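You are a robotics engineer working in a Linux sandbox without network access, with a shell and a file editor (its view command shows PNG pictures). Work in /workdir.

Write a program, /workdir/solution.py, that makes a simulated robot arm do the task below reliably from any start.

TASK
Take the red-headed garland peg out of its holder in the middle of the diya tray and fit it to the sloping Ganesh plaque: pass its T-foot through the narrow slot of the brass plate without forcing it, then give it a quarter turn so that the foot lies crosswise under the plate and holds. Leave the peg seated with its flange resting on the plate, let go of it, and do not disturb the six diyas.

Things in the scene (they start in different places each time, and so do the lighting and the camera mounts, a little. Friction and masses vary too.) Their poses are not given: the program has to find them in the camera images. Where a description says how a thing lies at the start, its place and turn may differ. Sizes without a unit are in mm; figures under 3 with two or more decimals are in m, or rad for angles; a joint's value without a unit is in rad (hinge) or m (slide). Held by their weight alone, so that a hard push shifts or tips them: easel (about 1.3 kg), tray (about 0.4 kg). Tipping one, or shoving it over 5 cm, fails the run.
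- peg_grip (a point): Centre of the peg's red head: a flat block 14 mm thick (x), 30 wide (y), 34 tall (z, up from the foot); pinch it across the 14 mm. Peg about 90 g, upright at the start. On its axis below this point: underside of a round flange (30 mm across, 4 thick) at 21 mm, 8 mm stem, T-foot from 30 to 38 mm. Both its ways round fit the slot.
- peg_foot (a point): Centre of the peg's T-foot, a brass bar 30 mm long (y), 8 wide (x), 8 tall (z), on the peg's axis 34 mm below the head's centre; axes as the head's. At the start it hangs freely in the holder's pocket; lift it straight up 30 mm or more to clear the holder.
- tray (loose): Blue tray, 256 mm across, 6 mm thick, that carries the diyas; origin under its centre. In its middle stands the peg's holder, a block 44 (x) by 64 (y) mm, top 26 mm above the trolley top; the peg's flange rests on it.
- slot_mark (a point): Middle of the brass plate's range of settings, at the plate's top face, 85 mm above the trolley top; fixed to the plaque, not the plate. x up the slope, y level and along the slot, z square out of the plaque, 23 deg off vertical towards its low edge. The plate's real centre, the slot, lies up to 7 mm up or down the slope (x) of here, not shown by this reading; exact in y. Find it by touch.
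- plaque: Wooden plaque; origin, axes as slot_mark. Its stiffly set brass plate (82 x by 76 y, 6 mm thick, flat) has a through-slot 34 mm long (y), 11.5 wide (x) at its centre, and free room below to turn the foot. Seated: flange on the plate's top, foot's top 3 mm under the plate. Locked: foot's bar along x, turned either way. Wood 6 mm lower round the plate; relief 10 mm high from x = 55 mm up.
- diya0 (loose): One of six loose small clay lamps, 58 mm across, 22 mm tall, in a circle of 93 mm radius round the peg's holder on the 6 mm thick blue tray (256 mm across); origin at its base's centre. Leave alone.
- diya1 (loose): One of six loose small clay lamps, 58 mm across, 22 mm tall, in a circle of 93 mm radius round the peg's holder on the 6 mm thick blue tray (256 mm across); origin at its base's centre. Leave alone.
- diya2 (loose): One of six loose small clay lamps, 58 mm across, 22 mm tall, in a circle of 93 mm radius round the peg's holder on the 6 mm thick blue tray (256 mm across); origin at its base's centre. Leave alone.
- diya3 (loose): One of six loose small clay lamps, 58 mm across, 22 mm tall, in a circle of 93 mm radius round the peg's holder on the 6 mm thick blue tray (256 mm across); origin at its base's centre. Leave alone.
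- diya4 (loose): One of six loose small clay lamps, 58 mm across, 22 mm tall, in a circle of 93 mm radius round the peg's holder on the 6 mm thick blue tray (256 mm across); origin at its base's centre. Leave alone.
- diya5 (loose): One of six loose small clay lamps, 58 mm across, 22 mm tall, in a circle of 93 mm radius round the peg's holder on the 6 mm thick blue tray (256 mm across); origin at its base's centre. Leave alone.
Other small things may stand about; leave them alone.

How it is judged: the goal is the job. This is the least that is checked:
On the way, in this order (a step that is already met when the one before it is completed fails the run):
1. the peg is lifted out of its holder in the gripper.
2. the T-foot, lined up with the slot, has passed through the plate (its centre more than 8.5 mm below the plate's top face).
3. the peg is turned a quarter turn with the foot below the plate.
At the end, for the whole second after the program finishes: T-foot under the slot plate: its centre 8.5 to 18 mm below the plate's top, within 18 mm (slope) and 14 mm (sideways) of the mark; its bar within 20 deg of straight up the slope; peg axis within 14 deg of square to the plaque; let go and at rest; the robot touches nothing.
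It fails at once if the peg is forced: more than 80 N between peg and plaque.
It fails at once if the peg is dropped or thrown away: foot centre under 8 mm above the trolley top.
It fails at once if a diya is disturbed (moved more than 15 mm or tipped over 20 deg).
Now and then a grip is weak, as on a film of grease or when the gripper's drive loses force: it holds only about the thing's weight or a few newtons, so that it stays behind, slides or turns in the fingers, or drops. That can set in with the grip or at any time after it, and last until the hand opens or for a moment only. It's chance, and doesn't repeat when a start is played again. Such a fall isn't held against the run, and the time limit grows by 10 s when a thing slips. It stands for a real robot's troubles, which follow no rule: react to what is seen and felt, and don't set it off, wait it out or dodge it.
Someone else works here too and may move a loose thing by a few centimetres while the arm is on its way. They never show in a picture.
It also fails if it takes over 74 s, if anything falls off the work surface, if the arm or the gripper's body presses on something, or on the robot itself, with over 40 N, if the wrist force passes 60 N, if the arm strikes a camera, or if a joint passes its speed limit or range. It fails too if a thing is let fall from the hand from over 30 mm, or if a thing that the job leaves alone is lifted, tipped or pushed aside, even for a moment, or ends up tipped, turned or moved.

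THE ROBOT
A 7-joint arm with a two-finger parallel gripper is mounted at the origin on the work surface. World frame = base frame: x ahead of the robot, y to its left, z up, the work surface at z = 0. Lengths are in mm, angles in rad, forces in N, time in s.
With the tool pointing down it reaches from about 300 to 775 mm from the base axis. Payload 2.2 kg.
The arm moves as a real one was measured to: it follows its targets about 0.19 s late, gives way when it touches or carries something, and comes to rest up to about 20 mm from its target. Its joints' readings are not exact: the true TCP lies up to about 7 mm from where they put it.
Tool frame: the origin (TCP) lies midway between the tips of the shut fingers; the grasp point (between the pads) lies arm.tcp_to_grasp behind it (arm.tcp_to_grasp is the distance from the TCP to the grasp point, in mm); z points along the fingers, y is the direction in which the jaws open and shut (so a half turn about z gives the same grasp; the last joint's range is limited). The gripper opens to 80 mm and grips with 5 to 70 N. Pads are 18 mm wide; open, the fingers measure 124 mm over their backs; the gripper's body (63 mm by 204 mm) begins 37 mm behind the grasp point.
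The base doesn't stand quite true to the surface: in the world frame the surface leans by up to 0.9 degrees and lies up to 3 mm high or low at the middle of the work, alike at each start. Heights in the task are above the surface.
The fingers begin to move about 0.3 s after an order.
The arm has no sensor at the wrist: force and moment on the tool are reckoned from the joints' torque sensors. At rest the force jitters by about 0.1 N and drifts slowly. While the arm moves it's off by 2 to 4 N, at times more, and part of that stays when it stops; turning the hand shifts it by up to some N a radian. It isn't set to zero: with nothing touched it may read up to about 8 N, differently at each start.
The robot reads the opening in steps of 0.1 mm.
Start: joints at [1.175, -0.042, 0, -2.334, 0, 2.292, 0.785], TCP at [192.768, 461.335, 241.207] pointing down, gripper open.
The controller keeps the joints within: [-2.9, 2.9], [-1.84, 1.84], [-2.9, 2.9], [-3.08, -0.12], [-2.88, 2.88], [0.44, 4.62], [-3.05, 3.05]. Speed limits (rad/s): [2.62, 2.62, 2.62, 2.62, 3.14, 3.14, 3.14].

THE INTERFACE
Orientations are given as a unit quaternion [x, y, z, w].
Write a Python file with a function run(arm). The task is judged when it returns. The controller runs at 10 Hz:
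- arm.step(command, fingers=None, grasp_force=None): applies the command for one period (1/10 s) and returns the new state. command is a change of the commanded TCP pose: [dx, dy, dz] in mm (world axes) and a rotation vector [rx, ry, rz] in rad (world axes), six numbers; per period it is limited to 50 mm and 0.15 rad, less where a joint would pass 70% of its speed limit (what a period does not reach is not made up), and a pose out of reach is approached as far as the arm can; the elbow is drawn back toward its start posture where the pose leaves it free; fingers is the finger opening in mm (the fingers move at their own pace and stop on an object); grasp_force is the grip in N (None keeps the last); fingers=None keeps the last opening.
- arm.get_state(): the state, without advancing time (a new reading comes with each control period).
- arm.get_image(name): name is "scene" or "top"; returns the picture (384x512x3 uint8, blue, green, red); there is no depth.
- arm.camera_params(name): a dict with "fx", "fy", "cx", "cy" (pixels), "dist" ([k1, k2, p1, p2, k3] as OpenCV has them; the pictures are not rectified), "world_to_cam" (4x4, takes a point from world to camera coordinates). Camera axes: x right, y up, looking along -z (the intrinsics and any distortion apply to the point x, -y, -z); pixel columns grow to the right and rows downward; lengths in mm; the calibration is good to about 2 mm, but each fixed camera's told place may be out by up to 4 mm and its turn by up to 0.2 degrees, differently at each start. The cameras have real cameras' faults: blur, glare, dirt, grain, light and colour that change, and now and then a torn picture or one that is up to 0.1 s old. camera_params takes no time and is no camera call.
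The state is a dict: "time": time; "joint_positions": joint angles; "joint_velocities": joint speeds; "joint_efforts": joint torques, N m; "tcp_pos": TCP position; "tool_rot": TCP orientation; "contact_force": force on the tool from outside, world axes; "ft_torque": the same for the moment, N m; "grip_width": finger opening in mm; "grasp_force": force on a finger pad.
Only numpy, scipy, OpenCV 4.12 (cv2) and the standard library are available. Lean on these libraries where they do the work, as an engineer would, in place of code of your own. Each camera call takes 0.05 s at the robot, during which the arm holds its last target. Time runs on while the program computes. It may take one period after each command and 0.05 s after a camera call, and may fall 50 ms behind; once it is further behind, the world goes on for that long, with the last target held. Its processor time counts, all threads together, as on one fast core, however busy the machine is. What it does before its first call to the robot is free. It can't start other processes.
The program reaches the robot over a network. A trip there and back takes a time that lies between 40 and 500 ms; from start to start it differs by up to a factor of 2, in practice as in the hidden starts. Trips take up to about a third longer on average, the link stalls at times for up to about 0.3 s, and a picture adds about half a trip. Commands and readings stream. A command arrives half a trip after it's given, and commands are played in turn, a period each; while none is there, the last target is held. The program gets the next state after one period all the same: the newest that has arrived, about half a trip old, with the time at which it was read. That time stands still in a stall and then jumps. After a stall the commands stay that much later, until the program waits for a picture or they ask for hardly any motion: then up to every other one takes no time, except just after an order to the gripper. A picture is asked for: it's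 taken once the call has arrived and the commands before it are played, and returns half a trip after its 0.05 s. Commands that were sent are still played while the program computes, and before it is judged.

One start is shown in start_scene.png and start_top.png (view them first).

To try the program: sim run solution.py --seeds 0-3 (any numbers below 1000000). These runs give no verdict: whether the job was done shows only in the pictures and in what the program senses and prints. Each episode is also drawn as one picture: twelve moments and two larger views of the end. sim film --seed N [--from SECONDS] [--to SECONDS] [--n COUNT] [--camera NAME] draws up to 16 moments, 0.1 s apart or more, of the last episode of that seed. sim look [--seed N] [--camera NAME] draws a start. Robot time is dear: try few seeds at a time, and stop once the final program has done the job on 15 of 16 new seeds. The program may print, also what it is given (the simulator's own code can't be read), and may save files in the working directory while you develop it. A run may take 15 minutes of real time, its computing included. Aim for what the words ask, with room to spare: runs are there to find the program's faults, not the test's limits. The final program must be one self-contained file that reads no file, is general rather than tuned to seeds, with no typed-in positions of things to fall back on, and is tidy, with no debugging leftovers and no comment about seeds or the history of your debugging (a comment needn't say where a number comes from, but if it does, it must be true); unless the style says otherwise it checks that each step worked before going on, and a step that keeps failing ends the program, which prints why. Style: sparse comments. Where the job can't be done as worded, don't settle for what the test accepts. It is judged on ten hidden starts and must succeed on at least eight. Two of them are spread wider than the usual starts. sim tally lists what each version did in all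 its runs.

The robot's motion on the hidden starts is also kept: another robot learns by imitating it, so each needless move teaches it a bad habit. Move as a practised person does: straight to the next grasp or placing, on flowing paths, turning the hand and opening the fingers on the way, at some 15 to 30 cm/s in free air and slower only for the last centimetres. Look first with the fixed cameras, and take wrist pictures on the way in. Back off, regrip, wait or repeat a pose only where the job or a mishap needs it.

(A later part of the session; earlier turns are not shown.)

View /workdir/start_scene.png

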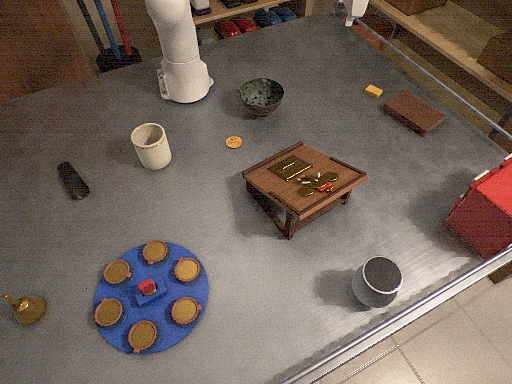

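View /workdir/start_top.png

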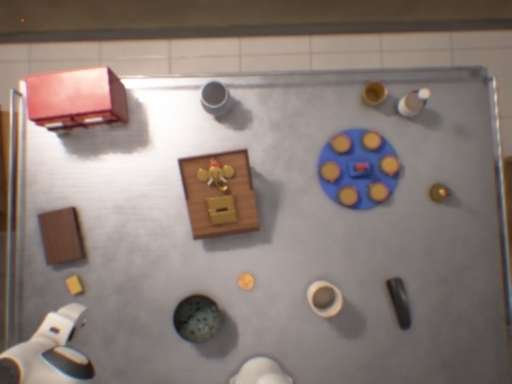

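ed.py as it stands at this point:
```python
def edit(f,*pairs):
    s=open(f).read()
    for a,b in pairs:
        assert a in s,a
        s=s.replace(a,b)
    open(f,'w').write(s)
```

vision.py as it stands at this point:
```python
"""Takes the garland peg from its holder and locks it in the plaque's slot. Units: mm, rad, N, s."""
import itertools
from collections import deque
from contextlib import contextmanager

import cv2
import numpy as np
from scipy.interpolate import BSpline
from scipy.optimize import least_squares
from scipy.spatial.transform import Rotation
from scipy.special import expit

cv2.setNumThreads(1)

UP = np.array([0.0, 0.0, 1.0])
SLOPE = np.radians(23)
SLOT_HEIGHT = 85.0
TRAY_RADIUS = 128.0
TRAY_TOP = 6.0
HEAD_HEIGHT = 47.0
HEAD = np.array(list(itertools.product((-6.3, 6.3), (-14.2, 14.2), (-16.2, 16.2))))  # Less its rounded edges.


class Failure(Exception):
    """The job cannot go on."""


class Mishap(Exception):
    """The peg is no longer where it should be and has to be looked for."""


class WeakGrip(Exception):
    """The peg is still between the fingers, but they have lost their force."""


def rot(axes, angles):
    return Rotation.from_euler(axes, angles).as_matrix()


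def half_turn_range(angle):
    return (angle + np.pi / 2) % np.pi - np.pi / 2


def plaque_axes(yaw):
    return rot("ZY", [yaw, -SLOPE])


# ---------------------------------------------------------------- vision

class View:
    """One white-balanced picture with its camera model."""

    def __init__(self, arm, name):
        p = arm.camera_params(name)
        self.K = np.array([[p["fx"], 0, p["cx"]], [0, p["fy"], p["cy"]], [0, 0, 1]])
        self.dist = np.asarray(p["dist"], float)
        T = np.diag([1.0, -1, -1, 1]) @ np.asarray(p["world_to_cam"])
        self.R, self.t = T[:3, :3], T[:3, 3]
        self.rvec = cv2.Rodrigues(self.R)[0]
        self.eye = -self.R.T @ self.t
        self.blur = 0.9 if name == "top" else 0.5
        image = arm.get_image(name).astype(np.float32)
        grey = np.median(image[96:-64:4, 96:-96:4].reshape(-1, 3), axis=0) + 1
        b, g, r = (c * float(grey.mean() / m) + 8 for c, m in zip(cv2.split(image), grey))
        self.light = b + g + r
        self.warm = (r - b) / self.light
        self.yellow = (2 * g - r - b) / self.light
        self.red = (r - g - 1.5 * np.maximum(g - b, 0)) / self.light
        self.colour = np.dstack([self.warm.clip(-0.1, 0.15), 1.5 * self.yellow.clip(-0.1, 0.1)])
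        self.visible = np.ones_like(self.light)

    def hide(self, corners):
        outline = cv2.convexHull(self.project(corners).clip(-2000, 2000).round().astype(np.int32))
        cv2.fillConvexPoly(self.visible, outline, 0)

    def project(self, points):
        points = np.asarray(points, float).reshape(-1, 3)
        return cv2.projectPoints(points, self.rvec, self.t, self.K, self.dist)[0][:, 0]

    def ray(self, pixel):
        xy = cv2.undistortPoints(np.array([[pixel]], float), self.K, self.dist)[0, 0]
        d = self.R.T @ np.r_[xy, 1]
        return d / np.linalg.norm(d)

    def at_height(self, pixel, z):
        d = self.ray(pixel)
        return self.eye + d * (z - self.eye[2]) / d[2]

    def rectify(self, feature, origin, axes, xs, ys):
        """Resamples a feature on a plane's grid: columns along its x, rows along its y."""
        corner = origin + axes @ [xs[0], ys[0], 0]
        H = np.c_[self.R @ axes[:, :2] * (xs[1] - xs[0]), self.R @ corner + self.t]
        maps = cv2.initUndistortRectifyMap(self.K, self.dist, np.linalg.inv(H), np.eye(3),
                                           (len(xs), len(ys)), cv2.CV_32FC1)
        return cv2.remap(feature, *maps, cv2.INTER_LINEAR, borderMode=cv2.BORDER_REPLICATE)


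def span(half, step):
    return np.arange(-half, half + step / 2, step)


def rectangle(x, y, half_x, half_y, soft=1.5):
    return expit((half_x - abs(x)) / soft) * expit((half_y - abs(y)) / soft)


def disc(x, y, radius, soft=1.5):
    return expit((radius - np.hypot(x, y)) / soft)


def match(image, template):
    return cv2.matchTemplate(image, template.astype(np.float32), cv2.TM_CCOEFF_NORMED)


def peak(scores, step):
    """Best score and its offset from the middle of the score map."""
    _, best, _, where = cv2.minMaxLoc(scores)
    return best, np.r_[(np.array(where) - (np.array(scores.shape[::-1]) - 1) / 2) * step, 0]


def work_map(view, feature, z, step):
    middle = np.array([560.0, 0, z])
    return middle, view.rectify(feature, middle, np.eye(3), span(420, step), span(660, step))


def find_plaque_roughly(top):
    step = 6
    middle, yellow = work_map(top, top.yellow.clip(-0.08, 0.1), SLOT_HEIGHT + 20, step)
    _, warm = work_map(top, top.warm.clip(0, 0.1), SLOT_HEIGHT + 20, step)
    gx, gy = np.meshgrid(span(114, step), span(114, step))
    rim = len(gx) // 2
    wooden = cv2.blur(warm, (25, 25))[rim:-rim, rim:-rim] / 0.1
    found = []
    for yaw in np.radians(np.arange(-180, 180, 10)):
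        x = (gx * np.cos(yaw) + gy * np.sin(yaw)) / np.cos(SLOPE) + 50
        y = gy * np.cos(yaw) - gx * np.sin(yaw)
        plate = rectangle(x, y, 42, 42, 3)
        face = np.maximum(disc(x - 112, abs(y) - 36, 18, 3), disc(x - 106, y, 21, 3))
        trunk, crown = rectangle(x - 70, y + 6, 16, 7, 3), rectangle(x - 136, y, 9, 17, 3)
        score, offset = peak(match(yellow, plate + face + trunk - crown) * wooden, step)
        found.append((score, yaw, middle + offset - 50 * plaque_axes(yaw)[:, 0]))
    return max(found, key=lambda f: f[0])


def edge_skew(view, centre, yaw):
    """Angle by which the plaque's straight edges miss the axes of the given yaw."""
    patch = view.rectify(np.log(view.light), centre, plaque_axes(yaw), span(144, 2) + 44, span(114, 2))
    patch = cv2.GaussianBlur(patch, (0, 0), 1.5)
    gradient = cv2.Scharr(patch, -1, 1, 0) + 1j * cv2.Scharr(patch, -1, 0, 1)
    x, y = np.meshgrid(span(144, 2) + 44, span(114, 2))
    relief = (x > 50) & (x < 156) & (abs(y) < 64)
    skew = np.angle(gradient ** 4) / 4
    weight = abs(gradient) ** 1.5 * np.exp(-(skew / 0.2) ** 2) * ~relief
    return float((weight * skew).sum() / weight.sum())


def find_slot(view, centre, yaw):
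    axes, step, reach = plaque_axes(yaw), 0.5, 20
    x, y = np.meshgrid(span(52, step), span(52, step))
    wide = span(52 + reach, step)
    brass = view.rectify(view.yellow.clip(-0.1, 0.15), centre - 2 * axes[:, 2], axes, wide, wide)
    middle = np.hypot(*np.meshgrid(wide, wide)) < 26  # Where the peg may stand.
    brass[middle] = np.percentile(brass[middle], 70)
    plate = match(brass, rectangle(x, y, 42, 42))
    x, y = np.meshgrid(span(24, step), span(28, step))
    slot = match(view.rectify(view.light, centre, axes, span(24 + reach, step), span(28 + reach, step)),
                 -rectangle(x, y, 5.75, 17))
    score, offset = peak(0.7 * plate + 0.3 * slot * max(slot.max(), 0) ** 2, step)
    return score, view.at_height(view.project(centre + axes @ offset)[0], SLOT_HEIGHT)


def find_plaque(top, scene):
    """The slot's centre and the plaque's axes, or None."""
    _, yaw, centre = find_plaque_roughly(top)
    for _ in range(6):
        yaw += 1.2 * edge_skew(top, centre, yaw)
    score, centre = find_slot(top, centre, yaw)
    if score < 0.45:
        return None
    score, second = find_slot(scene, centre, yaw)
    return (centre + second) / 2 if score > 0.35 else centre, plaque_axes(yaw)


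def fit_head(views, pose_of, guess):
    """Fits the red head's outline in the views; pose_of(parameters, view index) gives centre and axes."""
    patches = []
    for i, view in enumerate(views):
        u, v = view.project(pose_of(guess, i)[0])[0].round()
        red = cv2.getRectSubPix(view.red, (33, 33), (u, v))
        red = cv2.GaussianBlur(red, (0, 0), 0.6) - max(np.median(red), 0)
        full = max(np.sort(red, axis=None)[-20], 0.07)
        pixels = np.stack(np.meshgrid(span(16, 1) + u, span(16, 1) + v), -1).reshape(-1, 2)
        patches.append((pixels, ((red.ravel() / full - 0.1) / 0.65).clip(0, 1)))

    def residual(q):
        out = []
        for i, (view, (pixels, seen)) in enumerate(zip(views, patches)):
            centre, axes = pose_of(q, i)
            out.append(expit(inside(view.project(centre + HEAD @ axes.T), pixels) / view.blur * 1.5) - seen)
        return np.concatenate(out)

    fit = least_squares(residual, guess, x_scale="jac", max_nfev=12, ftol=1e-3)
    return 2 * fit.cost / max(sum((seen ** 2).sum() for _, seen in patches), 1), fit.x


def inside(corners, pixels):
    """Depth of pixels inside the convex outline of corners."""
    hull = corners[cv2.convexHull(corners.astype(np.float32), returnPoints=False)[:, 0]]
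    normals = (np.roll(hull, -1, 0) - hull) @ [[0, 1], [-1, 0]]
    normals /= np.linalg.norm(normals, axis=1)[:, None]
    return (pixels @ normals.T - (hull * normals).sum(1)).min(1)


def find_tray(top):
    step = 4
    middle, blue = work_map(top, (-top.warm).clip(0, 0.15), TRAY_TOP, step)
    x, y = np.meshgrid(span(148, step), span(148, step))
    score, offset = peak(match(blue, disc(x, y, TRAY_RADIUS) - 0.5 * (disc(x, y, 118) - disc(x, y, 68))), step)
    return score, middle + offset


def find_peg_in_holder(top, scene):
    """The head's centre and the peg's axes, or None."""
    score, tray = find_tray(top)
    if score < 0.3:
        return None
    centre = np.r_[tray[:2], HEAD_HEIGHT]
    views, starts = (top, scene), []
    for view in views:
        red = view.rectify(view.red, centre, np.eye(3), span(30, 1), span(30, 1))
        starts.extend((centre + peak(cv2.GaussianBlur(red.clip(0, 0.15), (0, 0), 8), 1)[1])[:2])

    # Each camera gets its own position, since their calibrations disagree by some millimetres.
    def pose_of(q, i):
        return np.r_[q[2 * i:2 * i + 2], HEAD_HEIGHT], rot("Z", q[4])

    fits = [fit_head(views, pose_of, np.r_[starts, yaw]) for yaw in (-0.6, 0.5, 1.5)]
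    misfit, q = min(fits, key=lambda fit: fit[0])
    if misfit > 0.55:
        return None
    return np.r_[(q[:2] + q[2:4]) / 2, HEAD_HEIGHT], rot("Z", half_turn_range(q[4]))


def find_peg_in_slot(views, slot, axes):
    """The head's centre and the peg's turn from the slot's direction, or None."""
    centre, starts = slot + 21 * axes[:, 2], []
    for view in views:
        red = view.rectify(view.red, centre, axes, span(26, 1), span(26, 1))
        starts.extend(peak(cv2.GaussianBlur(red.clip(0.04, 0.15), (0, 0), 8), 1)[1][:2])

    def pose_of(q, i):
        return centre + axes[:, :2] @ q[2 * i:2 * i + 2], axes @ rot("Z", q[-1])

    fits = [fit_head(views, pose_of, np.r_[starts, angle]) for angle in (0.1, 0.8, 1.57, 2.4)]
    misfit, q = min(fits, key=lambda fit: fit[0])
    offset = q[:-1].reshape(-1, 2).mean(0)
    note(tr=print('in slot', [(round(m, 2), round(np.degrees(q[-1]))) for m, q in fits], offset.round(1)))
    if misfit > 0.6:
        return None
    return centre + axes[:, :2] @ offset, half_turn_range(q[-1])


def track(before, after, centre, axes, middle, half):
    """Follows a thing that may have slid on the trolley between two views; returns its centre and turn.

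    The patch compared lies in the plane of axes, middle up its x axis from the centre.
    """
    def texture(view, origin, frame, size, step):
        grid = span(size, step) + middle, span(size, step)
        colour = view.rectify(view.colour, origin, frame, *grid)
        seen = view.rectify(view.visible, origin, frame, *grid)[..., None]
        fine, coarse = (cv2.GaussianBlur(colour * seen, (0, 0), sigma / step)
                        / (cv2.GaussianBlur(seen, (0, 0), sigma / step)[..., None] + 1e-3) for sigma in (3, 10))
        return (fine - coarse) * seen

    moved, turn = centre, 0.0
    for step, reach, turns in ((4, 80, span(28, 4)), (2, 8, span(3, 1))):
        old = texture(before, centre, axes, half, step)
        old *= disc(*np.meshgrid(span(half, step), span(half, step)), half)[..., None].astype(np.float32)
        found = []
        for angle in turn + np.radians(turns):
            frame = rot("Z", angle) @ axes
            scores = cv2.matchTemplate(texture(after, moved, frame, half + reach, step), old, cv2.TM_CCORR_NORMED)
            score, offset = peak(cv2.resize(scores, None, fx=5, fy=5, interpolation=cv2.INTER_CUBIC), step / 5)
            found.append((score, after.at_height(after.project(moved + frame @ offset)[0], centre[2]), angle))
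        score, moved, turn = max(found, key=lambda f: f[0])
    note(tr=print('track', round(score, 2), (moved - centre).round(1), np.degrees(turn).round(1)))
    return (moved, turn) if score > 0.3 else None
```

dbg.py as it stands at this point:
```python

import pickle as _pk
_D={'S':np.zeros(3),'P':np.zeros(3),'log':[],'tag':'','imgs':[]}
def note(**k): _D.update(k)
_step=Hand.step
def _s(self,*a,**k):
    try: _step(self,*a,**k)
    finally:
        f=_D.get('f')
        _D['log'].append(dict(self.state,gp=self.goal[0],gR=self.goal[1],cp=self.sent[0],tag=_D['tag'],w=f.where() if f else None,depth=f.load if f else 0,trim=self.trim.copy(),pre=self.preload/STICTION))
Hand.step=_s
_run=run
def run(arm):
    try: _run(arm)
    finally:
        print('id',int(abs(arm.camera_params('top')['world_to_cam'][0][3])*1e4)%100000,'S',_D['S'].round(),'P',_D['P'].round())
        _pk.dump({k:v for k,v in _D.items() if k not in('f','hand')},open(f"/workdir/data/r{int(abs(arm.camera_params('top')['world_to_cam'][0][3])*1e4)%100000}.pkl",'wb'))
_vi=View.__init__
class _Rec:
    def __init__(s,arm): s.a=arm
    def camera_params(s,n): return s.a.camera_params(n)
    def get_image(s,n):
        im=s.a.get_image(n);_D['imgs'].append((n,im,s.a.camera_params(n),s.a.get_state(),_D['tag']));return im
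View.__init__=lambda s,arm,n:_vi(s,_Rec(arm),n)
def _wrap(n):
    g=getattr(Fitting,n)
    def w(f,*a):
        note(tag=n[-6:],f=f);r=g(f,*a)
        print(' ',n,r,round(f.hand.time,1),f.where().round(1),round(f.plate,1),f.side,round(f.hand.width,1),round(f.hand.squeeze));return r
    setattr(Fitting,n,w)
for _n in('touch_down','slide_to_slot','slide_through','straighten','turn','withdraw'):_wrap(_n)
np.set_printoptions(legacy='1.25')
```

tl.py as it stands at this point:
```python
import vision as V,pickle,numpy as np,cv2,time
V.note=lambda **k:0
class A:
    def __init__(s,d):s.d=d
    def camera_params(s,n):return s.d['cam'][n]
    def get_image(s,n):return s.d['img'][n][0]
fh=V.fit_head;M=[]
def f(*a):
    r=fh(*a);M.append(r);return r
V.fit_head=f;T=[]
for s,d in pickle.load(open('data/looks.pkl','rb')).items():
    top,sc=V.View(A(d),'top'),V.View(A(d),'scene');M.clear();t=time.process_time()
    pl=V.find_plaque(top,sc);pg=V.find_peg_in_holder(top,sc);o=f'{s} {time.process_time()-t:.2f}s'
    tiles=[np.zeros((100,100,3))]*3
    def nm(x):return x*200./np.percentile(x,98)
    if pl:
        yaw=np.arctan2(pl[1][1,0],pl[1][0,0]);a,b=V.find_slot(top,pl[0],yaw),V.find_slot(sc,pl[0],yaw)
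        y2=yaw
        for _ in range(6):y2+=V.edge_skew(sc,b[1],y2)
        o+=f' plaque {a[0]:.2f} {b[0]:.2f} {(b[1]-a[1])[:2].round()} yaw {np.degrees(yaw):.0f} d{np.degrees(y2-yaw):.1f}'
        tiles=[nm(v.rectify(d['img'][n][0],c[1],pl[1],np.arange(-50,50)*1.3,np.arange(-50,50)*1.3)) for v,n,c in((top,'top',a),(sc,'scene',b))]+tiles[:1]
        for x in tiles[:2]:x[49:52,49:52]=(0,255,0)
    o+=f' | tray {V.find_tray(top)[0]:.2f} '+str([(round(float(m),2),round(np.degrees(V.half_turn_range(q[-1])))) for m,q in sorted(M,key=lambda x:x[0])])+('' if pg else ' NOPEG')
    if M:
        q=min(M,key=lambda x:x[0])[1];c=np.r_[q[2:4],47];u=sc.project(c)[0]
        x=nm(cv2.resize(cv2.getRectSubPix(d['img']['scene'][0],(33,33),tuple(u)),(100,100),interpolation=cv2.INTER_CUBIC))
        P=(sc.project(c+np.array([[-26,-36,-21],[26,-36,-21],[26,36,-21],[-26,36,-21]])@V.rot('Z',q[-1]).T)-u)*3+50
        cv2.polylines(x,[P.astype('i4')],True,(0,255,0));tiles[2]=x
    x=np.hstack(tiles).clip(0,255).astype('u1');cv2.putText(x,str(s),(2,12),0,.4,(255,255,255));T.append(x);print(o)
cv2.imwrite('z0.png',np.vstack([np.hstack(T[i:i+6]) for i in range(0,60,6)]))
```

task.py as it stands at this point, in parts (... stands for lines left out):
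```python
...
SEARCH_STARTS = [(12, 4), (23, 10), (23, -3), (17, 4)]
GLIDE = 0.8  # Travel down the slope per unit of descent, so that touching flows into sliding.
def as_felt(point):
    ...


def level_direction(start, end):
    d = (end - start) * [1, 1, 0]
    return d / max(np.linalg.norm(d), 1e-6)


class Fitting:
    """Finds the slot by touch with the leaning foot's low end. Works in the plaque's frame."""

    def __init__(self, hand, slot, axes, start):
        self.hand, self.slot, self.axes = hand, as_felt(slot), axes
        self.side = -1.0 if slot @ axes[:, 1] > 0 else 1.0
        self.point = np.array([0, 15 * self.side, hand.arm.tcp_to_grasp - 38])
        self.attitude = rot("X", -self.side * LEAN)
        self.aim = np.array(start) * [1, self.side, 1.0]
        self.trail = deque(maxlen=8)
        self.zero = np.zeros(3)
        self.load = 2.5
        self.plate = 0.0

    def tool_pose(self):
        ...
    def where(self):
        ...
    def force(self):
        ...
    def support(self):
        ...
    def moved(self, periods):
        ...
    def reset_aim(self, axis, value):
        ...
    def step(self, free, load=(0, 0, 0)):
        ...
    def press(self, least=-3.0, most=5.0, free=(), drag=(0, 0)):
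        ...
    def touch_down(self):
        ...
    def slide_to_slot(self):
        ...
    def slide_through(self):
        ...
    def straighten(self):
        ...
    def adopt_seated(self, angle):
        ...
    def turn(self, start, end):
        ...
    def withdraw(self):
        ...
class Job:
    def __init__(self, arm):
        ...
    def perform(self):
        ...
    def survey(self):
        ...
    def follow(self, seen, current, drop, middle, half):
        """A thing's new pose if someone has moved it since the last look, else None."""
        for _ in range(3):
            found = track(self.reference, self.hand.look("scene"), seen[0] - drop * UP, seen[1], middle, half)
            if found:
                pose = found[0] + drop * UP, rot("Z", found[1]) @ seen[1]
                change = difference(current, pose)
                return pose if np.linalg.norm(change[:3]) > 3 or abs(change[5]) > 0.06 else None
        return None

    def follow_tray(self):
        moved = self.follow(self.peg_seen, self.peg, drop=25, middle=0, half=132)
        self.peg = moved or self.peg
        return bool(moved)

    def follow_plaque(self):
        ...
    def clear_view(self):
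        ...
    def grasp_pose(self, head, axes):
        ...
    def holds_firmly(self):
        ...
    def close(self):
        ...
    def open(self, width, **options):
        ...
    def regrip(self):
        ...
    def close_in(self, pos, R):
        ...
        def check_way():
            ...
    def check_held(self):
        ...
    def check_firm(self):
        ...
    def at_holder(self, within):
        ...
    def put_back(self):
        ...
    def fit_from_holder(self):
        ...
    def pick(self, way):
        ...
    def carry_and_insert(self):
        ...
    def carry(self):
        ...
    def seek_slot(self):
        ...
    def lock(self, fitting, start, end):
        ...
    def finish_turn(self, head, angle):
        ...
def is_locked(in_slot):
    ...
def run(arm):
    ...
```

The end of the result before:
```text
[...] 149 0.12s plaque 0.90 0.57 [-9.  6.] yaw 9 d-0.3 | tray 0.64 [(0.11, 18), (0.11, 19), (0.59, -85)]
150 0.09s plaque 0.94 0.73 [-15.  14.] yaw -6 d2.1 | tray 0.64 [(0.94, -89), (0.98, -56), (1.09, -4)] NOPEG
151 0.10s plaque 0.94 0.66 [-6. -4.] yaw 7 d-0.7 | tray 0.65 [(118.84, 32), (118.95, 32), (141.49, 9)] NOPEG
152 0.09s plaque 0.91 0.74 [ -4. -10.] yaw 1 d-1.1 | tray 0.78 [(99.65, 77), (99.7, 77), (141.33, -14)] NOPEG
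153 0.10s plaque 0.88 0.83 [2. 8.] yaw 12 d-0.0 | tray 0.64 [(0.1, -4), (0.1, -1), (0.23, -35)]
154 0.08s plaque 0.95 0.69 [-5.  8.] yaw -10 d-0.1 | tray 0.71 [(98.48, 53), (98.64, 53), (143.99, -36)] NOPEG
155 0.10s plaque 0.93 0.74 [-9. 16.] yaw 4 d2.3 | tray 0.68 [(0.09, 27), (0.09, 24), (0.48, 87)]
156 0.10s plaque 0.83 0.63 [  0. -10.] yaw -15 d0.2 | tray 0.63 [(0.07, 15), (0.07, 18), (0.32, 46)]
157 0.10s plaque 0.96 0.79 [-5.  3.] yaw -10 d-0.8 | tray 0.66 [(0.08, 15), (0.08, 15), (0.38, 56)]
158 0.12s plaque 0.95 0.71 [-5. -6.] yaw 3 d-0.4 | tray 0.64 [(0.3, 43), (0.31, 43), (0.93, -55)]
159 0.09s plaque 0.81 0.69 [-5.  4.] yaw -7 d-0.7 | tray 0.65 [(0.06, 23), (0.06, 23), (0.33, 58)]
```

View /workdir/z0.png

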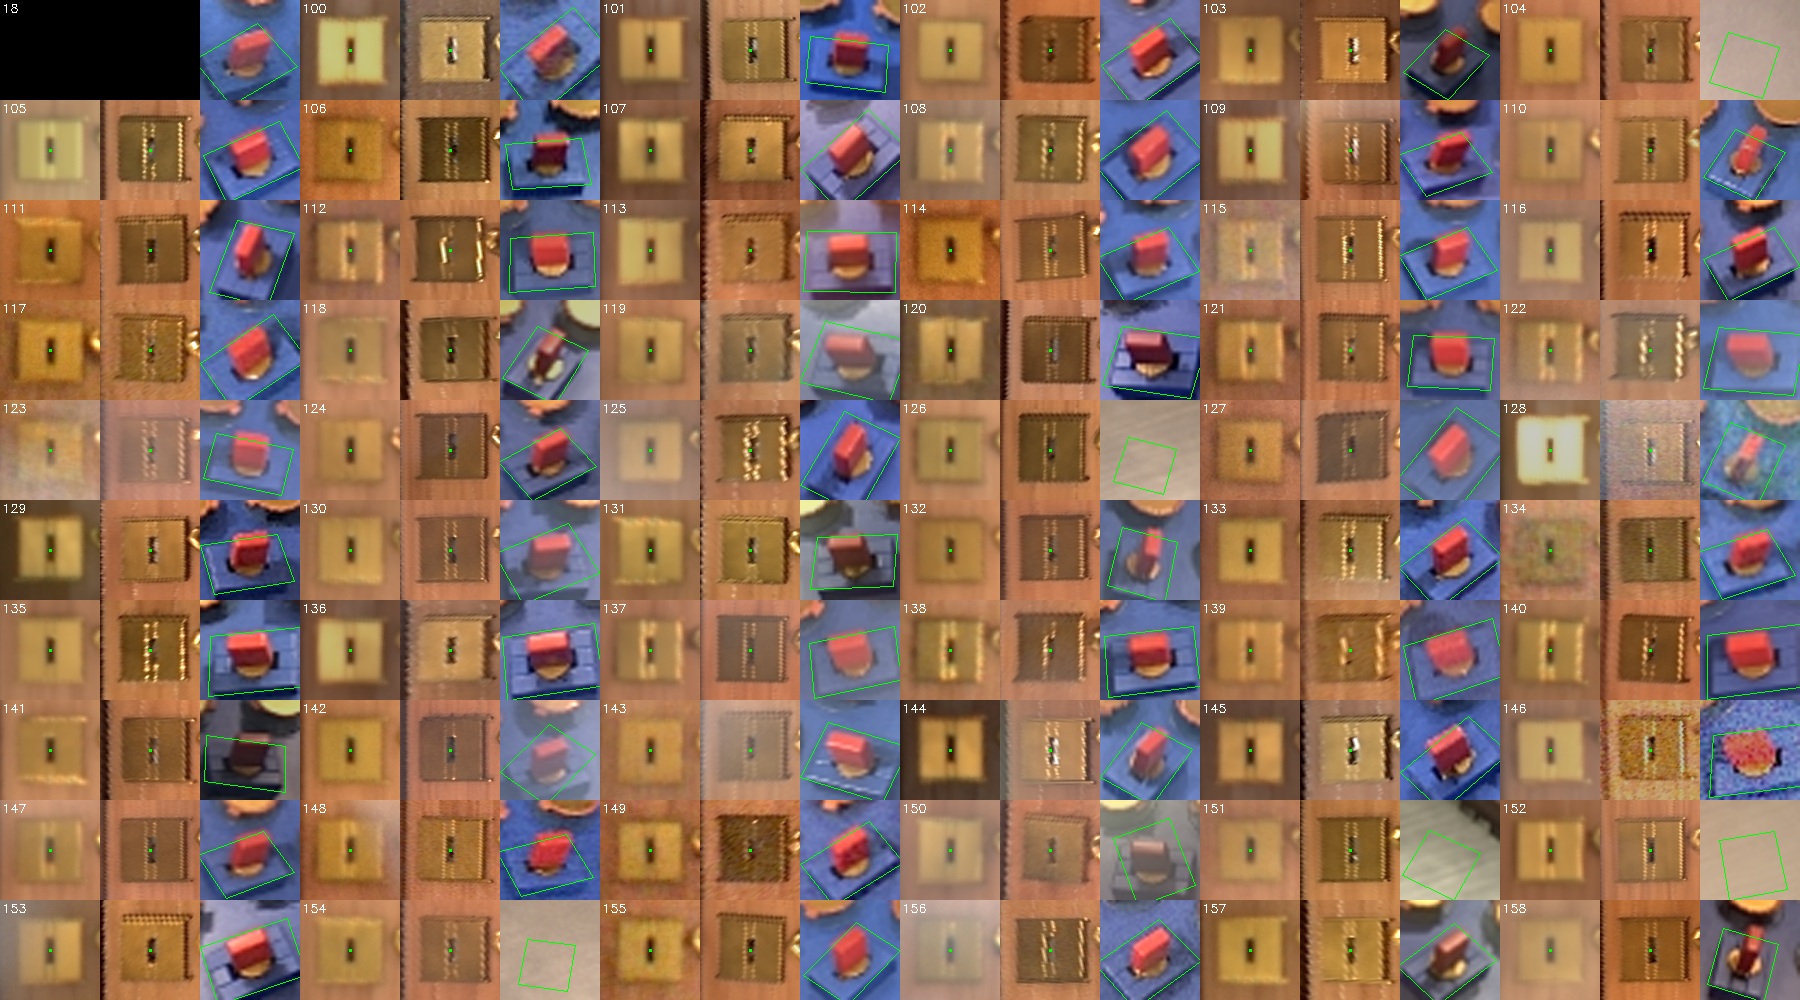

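```bash
cd /workdir; python3 - <<'E'
from ed import edit
s=open('vision.py').read()
a=s.index("def find_tray");b=s.index("def find_peg_in_slot")
s=s[:a]+'''def find_tray(top):
    step = 4
    middle, blue = work_map(top, (-top.warm).clip(0, 0.15), TRAY_TOP, step)
    x, y = np.meshgrid(span(148, step), span(148, step))
    template = disc(x, y, TRAY_RADIUS) - 0.5 * (disc(x, y, 118) - disc(x, y, 68))
    score, offset = peak(match(blue, template, contrast=0.03), step)
    return score, middle + offset


def fit_standing_head(views, centre, axes):
    """Fits a head standing near centre on the plane of axes; returns its centre and turn, or None."""
    starts = []
    for view in views:
        red = view.rectify(view.red, centre, axes, span(28, 1), span(28, 1))
        starts.extend(peak(cv2.GaussianBlur(red.clip(np.median(red), 0.15), (0, 0), 8,
                                            borderType=cv2.BORDER_REPLICATE), 1)[1][:2])

    # Each camera gets its own position, since their calibrations disagree by some millimetres.
    def pose_of(q, i):
        return centre + axes[:, :2] @ q[2 * i:2 * i + 2], axes @ rot("Z", q[-1])

    fits = [fit_head(views, pose_of, np.r_[starts, angle]) for angle in (-0.5, 0.5, 1.57)]
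    misfit, q = min(fits, key=lambda fit: fit[0])
    note(head=(len(views), round(misfit, 2), round(np.degrees(q[-1])), q[:-1].round(1)))
    if misfit > 0.55:
        return None
    return centre + axes[:, :2] @ q[:-1].reshape(-1, 2).mean(0), half_turn_range(q[-1])


def find_head(views, centre, axes):
    """Uses all views together, or a single one where glare has washed out the other."""
    choices = [views] + ([[view] for view in views] if len(views) > 1 else [])
    return next(filter(None, (fit_standing_head(some, centre, axes) for some in choices)), None)


def find_peg_in_holder(top, scene):
    """The head's centre and the peg's axes, or None."""
    score, tray = find_tray(top)
    head = score > 0.25 and find_head([top, scene], np.r_[tray[:2], HEAD_HEIGHT], np.eye(3))
    return (head[0], rot("Z", head[1])) if head else None


def find_peg_in_slot(views, slot, axes):
    """The head's centre and the peg's turn from the slot's direction, or None."""
    return find_head(views, slot + 21 * axes[:, 2], axes)


'''+s[s.index("def track("):]
open('vision.py','w').write(s)
edit('vision.py',
('''def match(image, template):
    return cv2.matchTemplate(image, template.astype(np.float32), cv2.TM_CCOEFF_NORMED)
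''','''def match(image, template, contrast=0.0):
    """Normalised correlation, marked down where the image varies by less than contrast."""
    scores = cv2.matchTemplate(image, template.astype(np.float32), cv2.TM_CCOEFF_NORMED)
    if contrast:
        mean, square = (cv2.blur(x, template.shape, anchor=(0, 0)) for x in (image, image ** 2))
        spread = np.sqrt((square - mean ** 2).clip(0))[:scores.shape[0], :scores.shape[1]]
        scores *= np.minimum(spread / contrast, 1)
    return scores
'''),
("plate + face + trunk - crown) * wooden","plate + face + trunk - crown, 0.015) * wooden"),
("top.warm.clip(0, 0.1)","top.warm.clip(0, 0.06)"),("rim:-rim] / 0.1","rim:-rim] / 0.06"),
("[-20], 0.07)","[-20], 0.045)"),
('''peak(cv2.GaussianBlur(red.clip(np.median(red), 0.15), (0, 0), 8,
                                            borderType=cv2.BORDER_REPLICATE), 1)[1][:2])''','''peak(cv2.GaussianBlur(red, (0, 0), 8, borderType=cv2.BORDER_CONSTANT), 1)[1][:2])'''),
("span(28, 1), span(28, 1))\n","span(28, 1), span(28, 1))\n        red = (red - np.median(red)).clip(0, 0.2)\n"),
)
edit('dbg.py',("def note(**k): _D.update(k)","def note(**k):\n    _D.update(k)\n    if 'head' in k: print('head',*k['head'])"))
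E
python3 tl.py | awk '/NOPEG/ || !/plaque/ || /^(18|104|126|150|142|158) /'
python3 - <<'E'
import vision as V,pickle,numpy as np,cv2
H=[];V.note=lambda **k:H.append(k['head'])
class A:
    def __init__(s,d):s.d=d
    def camera_params(s,n):return s.d['cam'][n]
    def get_image(s,n):return s.d['img'][n][0]
L=pickle.load(open('data/looks.pkl','rb'))
top=V.View(A(L[18]),'top');print(V.find_plaque_roughly(top))
cv2.imwrite('z1.png',cv2.resize(np.hstack([top.yellow[110:240,300:420]*1000+100,top.warm[110:240,300:420]*800,top.light[110:240,300:420]/3.2]).clip(0,255).astype('u1'),None,fx=4,fy=4))
print(sorted(round(V.find_plaque_roughly(V.View(A(d),'top'))[0],2) for d in L.values())[:10])
E=[]
for s,d in L.items():
    top,sc=V.View(A(d),'top'),V.View(A(d),'scene');c=np.r_[V.find_tray(top)[1][:2],47];H.clear()
    for v in([top,sc],[top],[sc]):V.fit_standing_head(v,c,np.eye(3))
    E.append([(H[i][2]-H[0][2]+90)%180-90 for i in(1,2)])
print(np.array(E).T)
E
```

View /workdir/z1.png

```text
18 0.09s | tray 0.63 [(0.1, 8), (0.1, 7), (0.46, -90)]
104 0.10s plaque 0.97 0.77 [-0.  6.] yaw -12 d-0.3 | tray 0.63 [(0.06, -23), (0.06, -23), (0.06, -23)]
126 0.11s plaque 0.95 0.70 [-2. -3.] yaw 16 d0.2 | tray 0.65 [(0.08, 10), (0.08, 8), (0.2, -26)]
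142 0.10s plaque 0.95 0.68 [-2. -4.] yaw 16 d-0.6 | tray 0.66 [(0.46, 21), (0.48, 6), (0.72, 86)]
(0.44321444630622864, np.float64(-0.3490658503988659), array([ 540.75041909, -302.2584399 ,   85.46344358]))
[0.44, 0.5, 0.58, 0.64, 0.65, 0.67, 0.67, 0.68, 0.69, 0.71]
[[ -2  -2   4  -3  10  -2  -8  11  -8  -3   2   3   6  -2   0   1   6  -5
   -4   0  -3  -6  -2  -2  -3   0 -10  -3  -7   2   1 -11 -11   1  -5   3
   -2  -2  -5   3  -6  -5  23 -19   2  -4   8  -3   5   3  -2  27   0   5
   -4   4   2   0   2  23  -1]
 [  0   0  -2   1  -1   0   2  -8   1   0  -1   0   0   0   0  14  -1   8
    0   0   0   1   3   0   5   0   2   1   1   0  -1   6   7   0   4  -1
    1  -2   7   0   1   0  -1   7  -1   0 -10   1  -5  -4   6 -25   0  -3
    5   0  -4   0   0  -1   0]]
Traceback (most recent call last):
  File "/workdir/tl.py", line 25, in <module>
    q=min(M,key=lambda x:x[0])[1];c=np.r_[q[2:4],47];u=sc.project(c)[0]
                                                       ~~~~~~~~~~^^^
  File "/workdir/vision.py", line 77, in project
    points = np.asarray(points, float).reshape(-1, 3)
ValueError: cannot reshape array of size 2 into shape (3)
```

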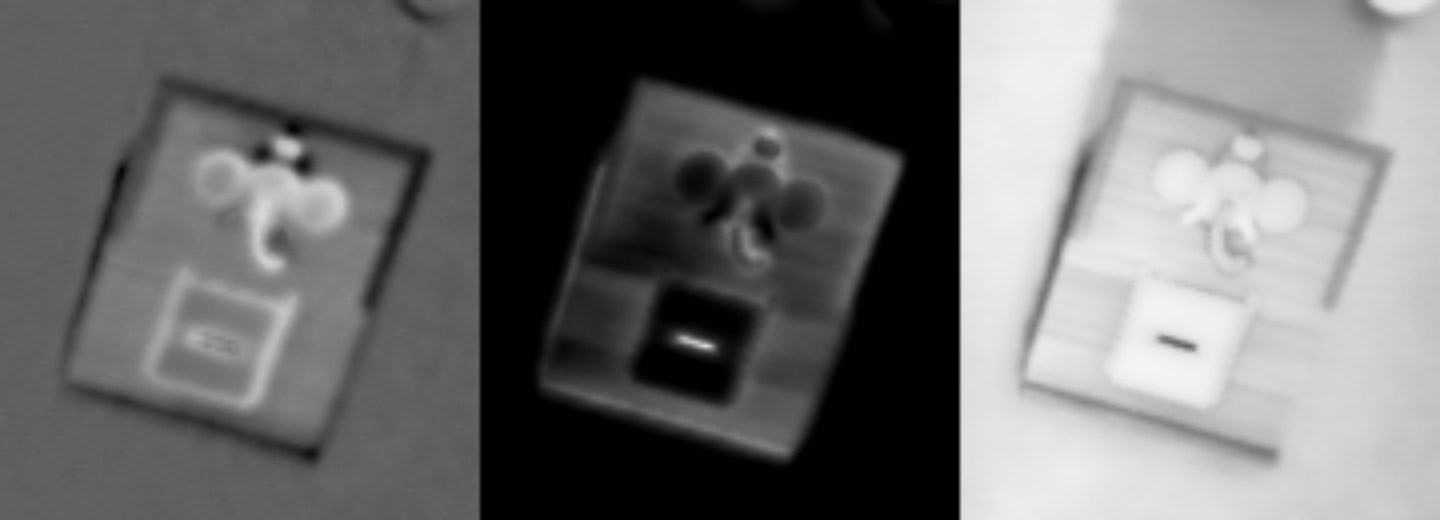

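```bash
cd /workdir; python3 - <<'E'
from ed import edit
edit('vision.py',
("        self.red =","        self.brass = self.yellow + 0.08 * ((image[..., 1] - 230) / 15).clip(0, 1)  # Glare turns brass white.\n        self.red ="),
("work_map(top, top.yellow.clip","work_map(top, top.brass.clip"),("middle, yellow =","middle, brass ="),("match(yellow,","match(brass,"),
("view.rectify(view.yellow.clip","view.rectify(view.brass.clip"),
("0.7 * plate + 0.3 * slot","0.7 * plate + 0.4 * slot"),
('''def find_peg_in_holder''','''def holder_yaw(scene, head, rough):
    """Refines the peg's yaw from the edges of its holder's top face."""
    origin, step = np.r_[head[:2], HOLDER_TOP], 1
    x, y = np.meshgrid(span(25, step), span(35, step))
    long_sides = rectangle(abs(x) - 21.5, y, 1.2, 30, 0.5).astype(np.float32)
    short_sides = rectangle(x, abs(y) - 31.5, 20, 1.2, 0.5).astype(np.float32)
    shade, found = np.log(scene.light), []
    for yaw in rough + np.radians(span(24, 2)):
        patch = scene.rectify(shade, origin, rot("Z", yaw), span(37, step), span(47, step))
        score = 0
        for sides, order, along in ((long_sides, (1, 0), (1, 25)), (short_sides, (0, 1), (25, 1))):
            edges = np.sqrt(abs(cv2.blur(cv2.Sobel(patch, -1, *order), along)))
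            score = score + cv2.matchTemplate(edges, sides, cv2.TM_CCORR)
        found.append((score.max() * (1 - 0.3 * (yaw - rough) ** 2), yaw))
    return half_turn_range(max(found)[1])


def find_peg_in_holder'''),
('rot("Z", head[1]))','rot("Z", holder_yaw(scene, *head)))'),
("HEAD_HEIGHT = 47.0","HOLDER_TOP = 26.0\nHEAD_HEIGHT = 47.0"))
edit('tl.py',("    if M:\n","    if pg:\n"),("q=min(M,key=lambda x:x[0])[1];c=np.r_[q[2:4],47];","q=[np.arctan2(pg[1][1,0],pg[1][0,0])];o+=f' D{np.degrees(V.half_turn_range(q[0]-min(M,key=lambda x:x[0])[1][-1])):.0f}';c=(V.fit_standing_head([sc],pg[0],np.eye(3)) or pg)[0];"))
E
python3 tl.py > tl.out; awk '/NOPEG/ || !/plaque/ || /^(18|150|142|158) /' tl.out; awk '{printf "%s:%s ",$1,$NF}' tl.out
```

View /workdir/z0.png

```text
18 0.11s plaque 0.91 0.95 [ 1. -2.] yaw -15 d0.1 | tray 0.63 [(0.1, 8), (0.1, 7), (0.46, -90)] D-12
142 0.12s plaque 1.04 0.71 [-2. -4.] yaw 16 d-0.6 | tray 0.66 [(0.46, 21), (0.48, 6), (0.72, 86)] D-24
150 0.17s plaque 1.03 0.75 [-14.  14.] yaw -6 d2.1 | tray 0.64 [(0.09, -37), (0.09, -37), (0.09, -36), (0.67, -64), (0.67, -48), (0.73, -5)] D10
158 0.12s plaque 1.04 0.73 [-5. -6.] yaw 3 d-0.4 | tray 0.64 [(0.27, 41), (0.27, 42), (0.82, -62)] D4
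18:D-12 100:D6 101:D0 102:D4 103:D-4 104:D0 105:D4 106:D0 107:D2 108:D2 109:D-8 110:D-4 111:D-4 112:D2 113:D4 114:D-4 115:D-6 116:D0 117:D0 118:D-4 119:D6 120:D2 121:D0 122:D4 123:D4 124:D-6 125:D-2 126:D0 127:D-2 128:D-2 129:D-4 130:D-20 131:D6 132:D2 133:D0 134:D-2 135:D-2 136:D-2 137:D2 138:D0 139:D-2 140:D0 141:D8 142:D-24 143:D2 144:D-6 145:D-6 146:D4 147:D-6 148:D-10 149:D6 150:D10 151:D-2 152:D-8 153:D6 154:D-10 155:D-6 156:D-2 157:D-2 158:D4 159:D0
```

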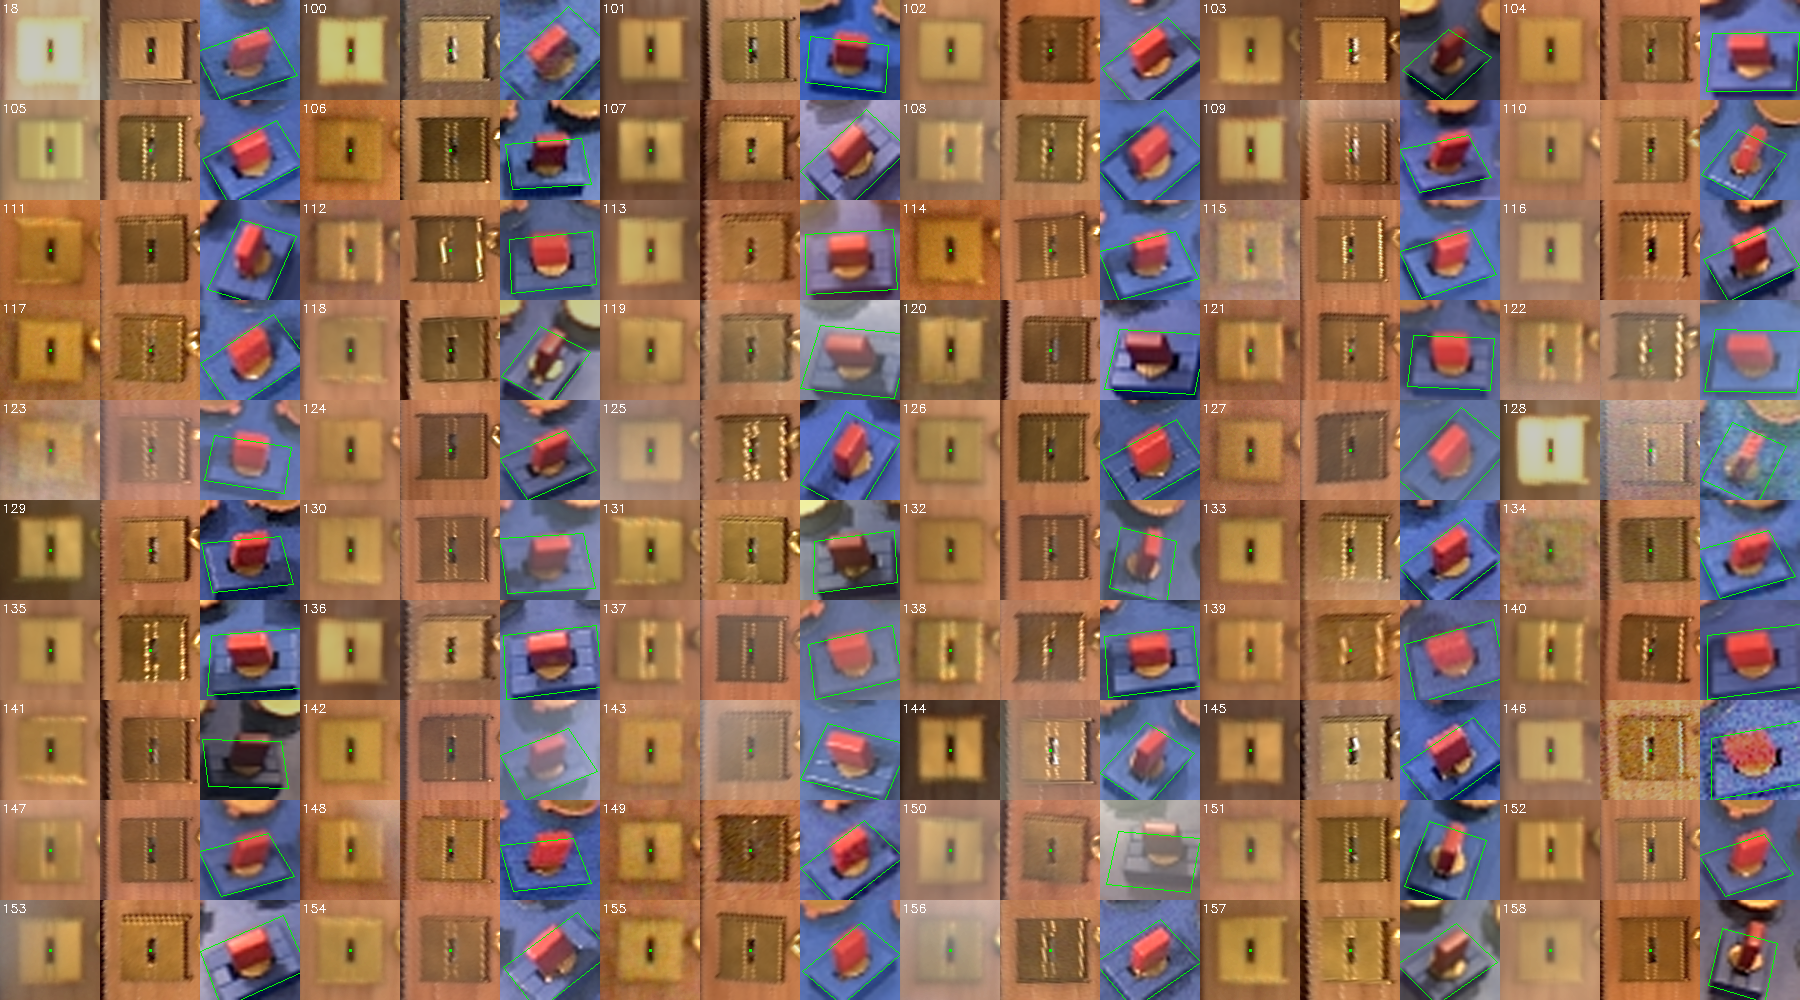

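```bash
cd /workdir; python3 - <<'E'
from ed import edit
s=open('task.py').read()
a=s.index('        """A thing\'s new pose');b=s.index("    def follow_tray")
s=s[:a]+'''        """A thing's new pose if someone has moved it and two pictures agree on that, else None."""
        previous = None
        for _ in range(4):
            found = track(self.reference, self.hand.look("scene"), seen[0] - drop * UP, seen[1], middle, half)
            if found:
                pose = found[0] + drop * UP, rot("Z", found[1]) @ seen[1]
                if same_place(pose, current):
                    return None
                if previous and same_place(pose, previous):
                    return pose
                previous = pose
        return None

'''+s[b:]
s=s.replace('''class Fitting:''','''def same_place(a, b):
    change = difference(a, b)
    return np.linalg.norm(change[:3]) < 3 and abs(change[5]) < 0.06


class Fitting:''')
open('task.py','w').write(s)
edit('task.py',("        self.load = 2.5\n        self.plate","        self.load = 1.0\n        self.plate"))
E
cat > inj.py <<'E'

class _Faulty:
    def __init__(s,arm):
        s.a=arm;s.n=0;s.done=False
        k=int(abs(arm.camera_params('top')['world_to_cam'][0][3])*1e4)%100000
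        s.mode={32742:'carry',26132:'behind',50772:'noturn',15324:'search'}.get(k,'turn');print('FAULT',s.mode)
        if s.mode=='noturn':
            t=Fitting.turn
            def w(f,a,b):
                Fitting.turn=t;return t(f,a,b*.25)
            Fitting.turn=w
    def __getattr__(s,n):return getattr(s.a,n)
    def step(s,c,**k):
        tag={'carry':'lift','behind':'lift','search':'o_slot','turn':'ighten'}.get(s.mode)
        if _D['tag']==tag and not s.done:
            s.n+=1
            if s.mode=='behind':
                if s.n==1:k['fingers']=22
                if s.n==5:k['fingers']=0;s.done=True
            elif s.n==(9 if s.mode=='carry' else 1):k['grasp_force']=5;s.done=True
        st=dict(s.a.step(c,**k))
        if s.mode=='behind' and _D['tag']=='lift':st['grasp_force']=60
        return st
_run2=run
def run(arm):_run2(_Faulty(arm))
E
cat vision.py motion.py task.py dbg.py inj.py > devi.py; sim run devi.py --seeds 0-3,18 | grep -v "drawn\|track"
```

```text
seed 0: ran (26.97 s, 0.18 s of it while the program computed)
  peaks (forces smoothed over 0.04 s; joint_speed as a share of its limit): {'wrist_N': 8.81, 'joint_speed': 0.42}
  printed:
    FAULT carry
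    head 2 0.07 23 [ -0.1  -0.4 -12.3  -1.8]
    grasp err [-5.6  4.2 -4.5] 6.7
    Weak grip: gripping again.
      touch_down True 18.0 [14.2 -2.9  1.9] 1.9 -1.0 13.7 60
      slide_to_slot True 18.7 [-2.1 -2.5 -2.7] 1.5 -1.0 13.7 60
      slide_through True 20.3 [ -3.4 -20.4  -9.8] 1.5 -1.0 13.7 60
      straighten True 21.6 [-3.6 -3.8  4. ] 1.5 -1.0 13.7 60
      turn True 23.6 [-1.7 -0.2  3.5] 1.5 -1.0 13.7 60
    head 1 0.12 83 [-15.2   0.5]
    The peg is seated and locked.
    id 32742 S [586. 255.  88.] P [ 657. -260.   53.]
seed 1: ran (25.27 s, 0.4 s of it while the program computed)
  peaks (forces smoothed over 0.04 s; joint_speed as a share of its limit): {'wrist_N': 11.93, 'joint_speed': 0.4}
  printed:
    FAULT behind
    head 2 0.08 1 [ 0.8 -0.6  2.4 -7.8]
    grasp err [-0.1  0.4 -0.3] 5.2
    Looking again: the peg slipped out of the fingers.
    head 2 0.11 2 [-1.   0.5  0.2 -6. ]
    grasp err [-1.4  0.8 -0.4] 13.4
      touch_down True 17.6 [12.9  3.3 -0.4] -0.4 1.0 13.7 59
      slide_to_slot True 18.2 [ 2.7  0.2 -2.6] -0.7 1.0 13.7 59
      slide_through True 19.1 [ -1.2  15.6 -13.6] -0.7 1.0 13.7 59
      straighten True 20.5 [-1.3  1.3  0.8] -0.7 1.0 13.7 59
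      turn True 22.4 [2.  0.8 1.2] -0.7 1.0 13.7 59
    head 1 0.05 85 [-5.2  4.2]
    The peg is seated and locked.
    id 26132 S [ 634. -123.   91.] P [683. 222.  50.]
seed 2: ran (27.57 s, 0.56 s of it while the program computed)
  peaks (forces smoothed over 0.04 s; joint_speed as a share of its limit): {'wrist_N': 13.06, 'joint_speed': 0.48}; upsets: ['easel was moved 19 mm at 8.0 s']
  printed:
    FAULT noturn
    head 2 0.04 -32 [ 2.1 -4.3 -6.8  0.8]
    grasp err [ 0.4  1.6 -1.4] 5.9
      touch_down True 10.5 [13.2 -0.9  1.1] 1.1 -1.0 13.7 60
      slide_to_slot True 11.6 [-1.8 -0.4 -0.8] 1.0 -1.0 13.7 60
      slide_through True 12.3 [ -5.6 -14.7 -10. ] 1.0 -1.0 13.7 60
      straighten True 13.8 [-7.2 -2.   4.7] 1.0 -1.0 13.7 60
      turn True 14.8 [-5.3 -1.   4.9] 1.0 -1.0 13.7 60
    head 1 0.03 -22 [-19.7  -1.9]
    Looking again: the peg does not look locked.
    head 2 2.71 91 [-17.5  -0.7   0.9  -4.2]
    head 1 1.88 43 [-18.1  -1.2]
    head 1 3.84 91 [ 1.1 -4.2]
    head 2 0.12 -25 [ -7.8  -0.2 -24.4   4.5]
    grasp err [ 1.3  3.6 -0.7] 23.1
      turn True 24.6 [-11.4  -0.9   0.6] 0.0 -1.0 13.7 58
    head 1 0.17 78 [-22.8  16.2]
    The peg is seated and locked.
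    id 50772 S [655. 138.  89.] P [ 661. -213.   53.]
seed 3: ran (27.0 s, 0.38 s of it while the program computed)
  peaks (forces smoothed over 0.04 s; joint_speed as a share of its limit): {'wrist_N': 13.85, 'joint_speed': 0.64}; upsets: ['easel was moved 25 mm at 6.0 s']
  printed:
    FAULT search
    head 2 0.08 148 [2.8 1.2 4.1 2. ]
    grasp err [ 2.   0.8 -0.8] 4.4
      touch_down True 9.0 [14.9  3.   1.9] 1.9 1.0 13.7 60
    Weak grip: gripping again.
      touch_down True 19.2 [13.4  4.1  0.8] 0.8 1.0 13.7 60
      slide_to_slot True 20.0 [-4.2  3.3 -2.4] 0.4 1.0 13.7 60
      slide_through True 20.9 [ -4.2  18.7 -11.9] 0.4 1.0 13.7 60
      straighten True 22.3 [-4.1  5.2  1.5] 0.4 1.0 13.7 60
      turn True 24.2 [-4.8  3.5  1.7] 0.4 1.0 13.7 60
    head 1 0.05 86 [-10.7   3.5]
    The peg is seated and locked.
    id 15324 S [ 543. -115.   91.] P [474. 239.  50.]
seed 18: ran (20.22 s, 0.32 s of it while the program computed)
  peaks (forces smoothed over 0.04 s; joint_speed as a share of its limit): {'wrist_N': 9.24, 'joint_speed': 0.41}; upsets: ['easel was moved 35 mm at 7.9 s']
  printed:
    FAULT turn
    head 2 0.12 8 [1.9 1.2 3.5 0.9]
    grasp err [ 0.2  0.6 -0.1] 5.4
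      touch_down True 10.7 [ 8.9  3.  -4.1] -4.1 1.0 13.7 60
      slide_to_slot True 11.5 [-4.8  3.8 -8. ] -4.5 1.0 13.7 60
      slide_through True 12.2 [ -5.8  17.  -16.2] -4.5 1.0 13.7 60
      straighten True 13.9 [-4.4  0.2 -2.2] -4.5 1.0 14.0 5
    Weak grip: gripping again.
      turn True 17.2 [-2.7  1.9 -2.5] -4.5 1.0 13.7 60
    head 1 0.13 101 [-5.9  4.2]
    The peg is seated and locked.
    id 62378 S [ 559. -281.   92.] P [658. 158.  51.]
5 run
```

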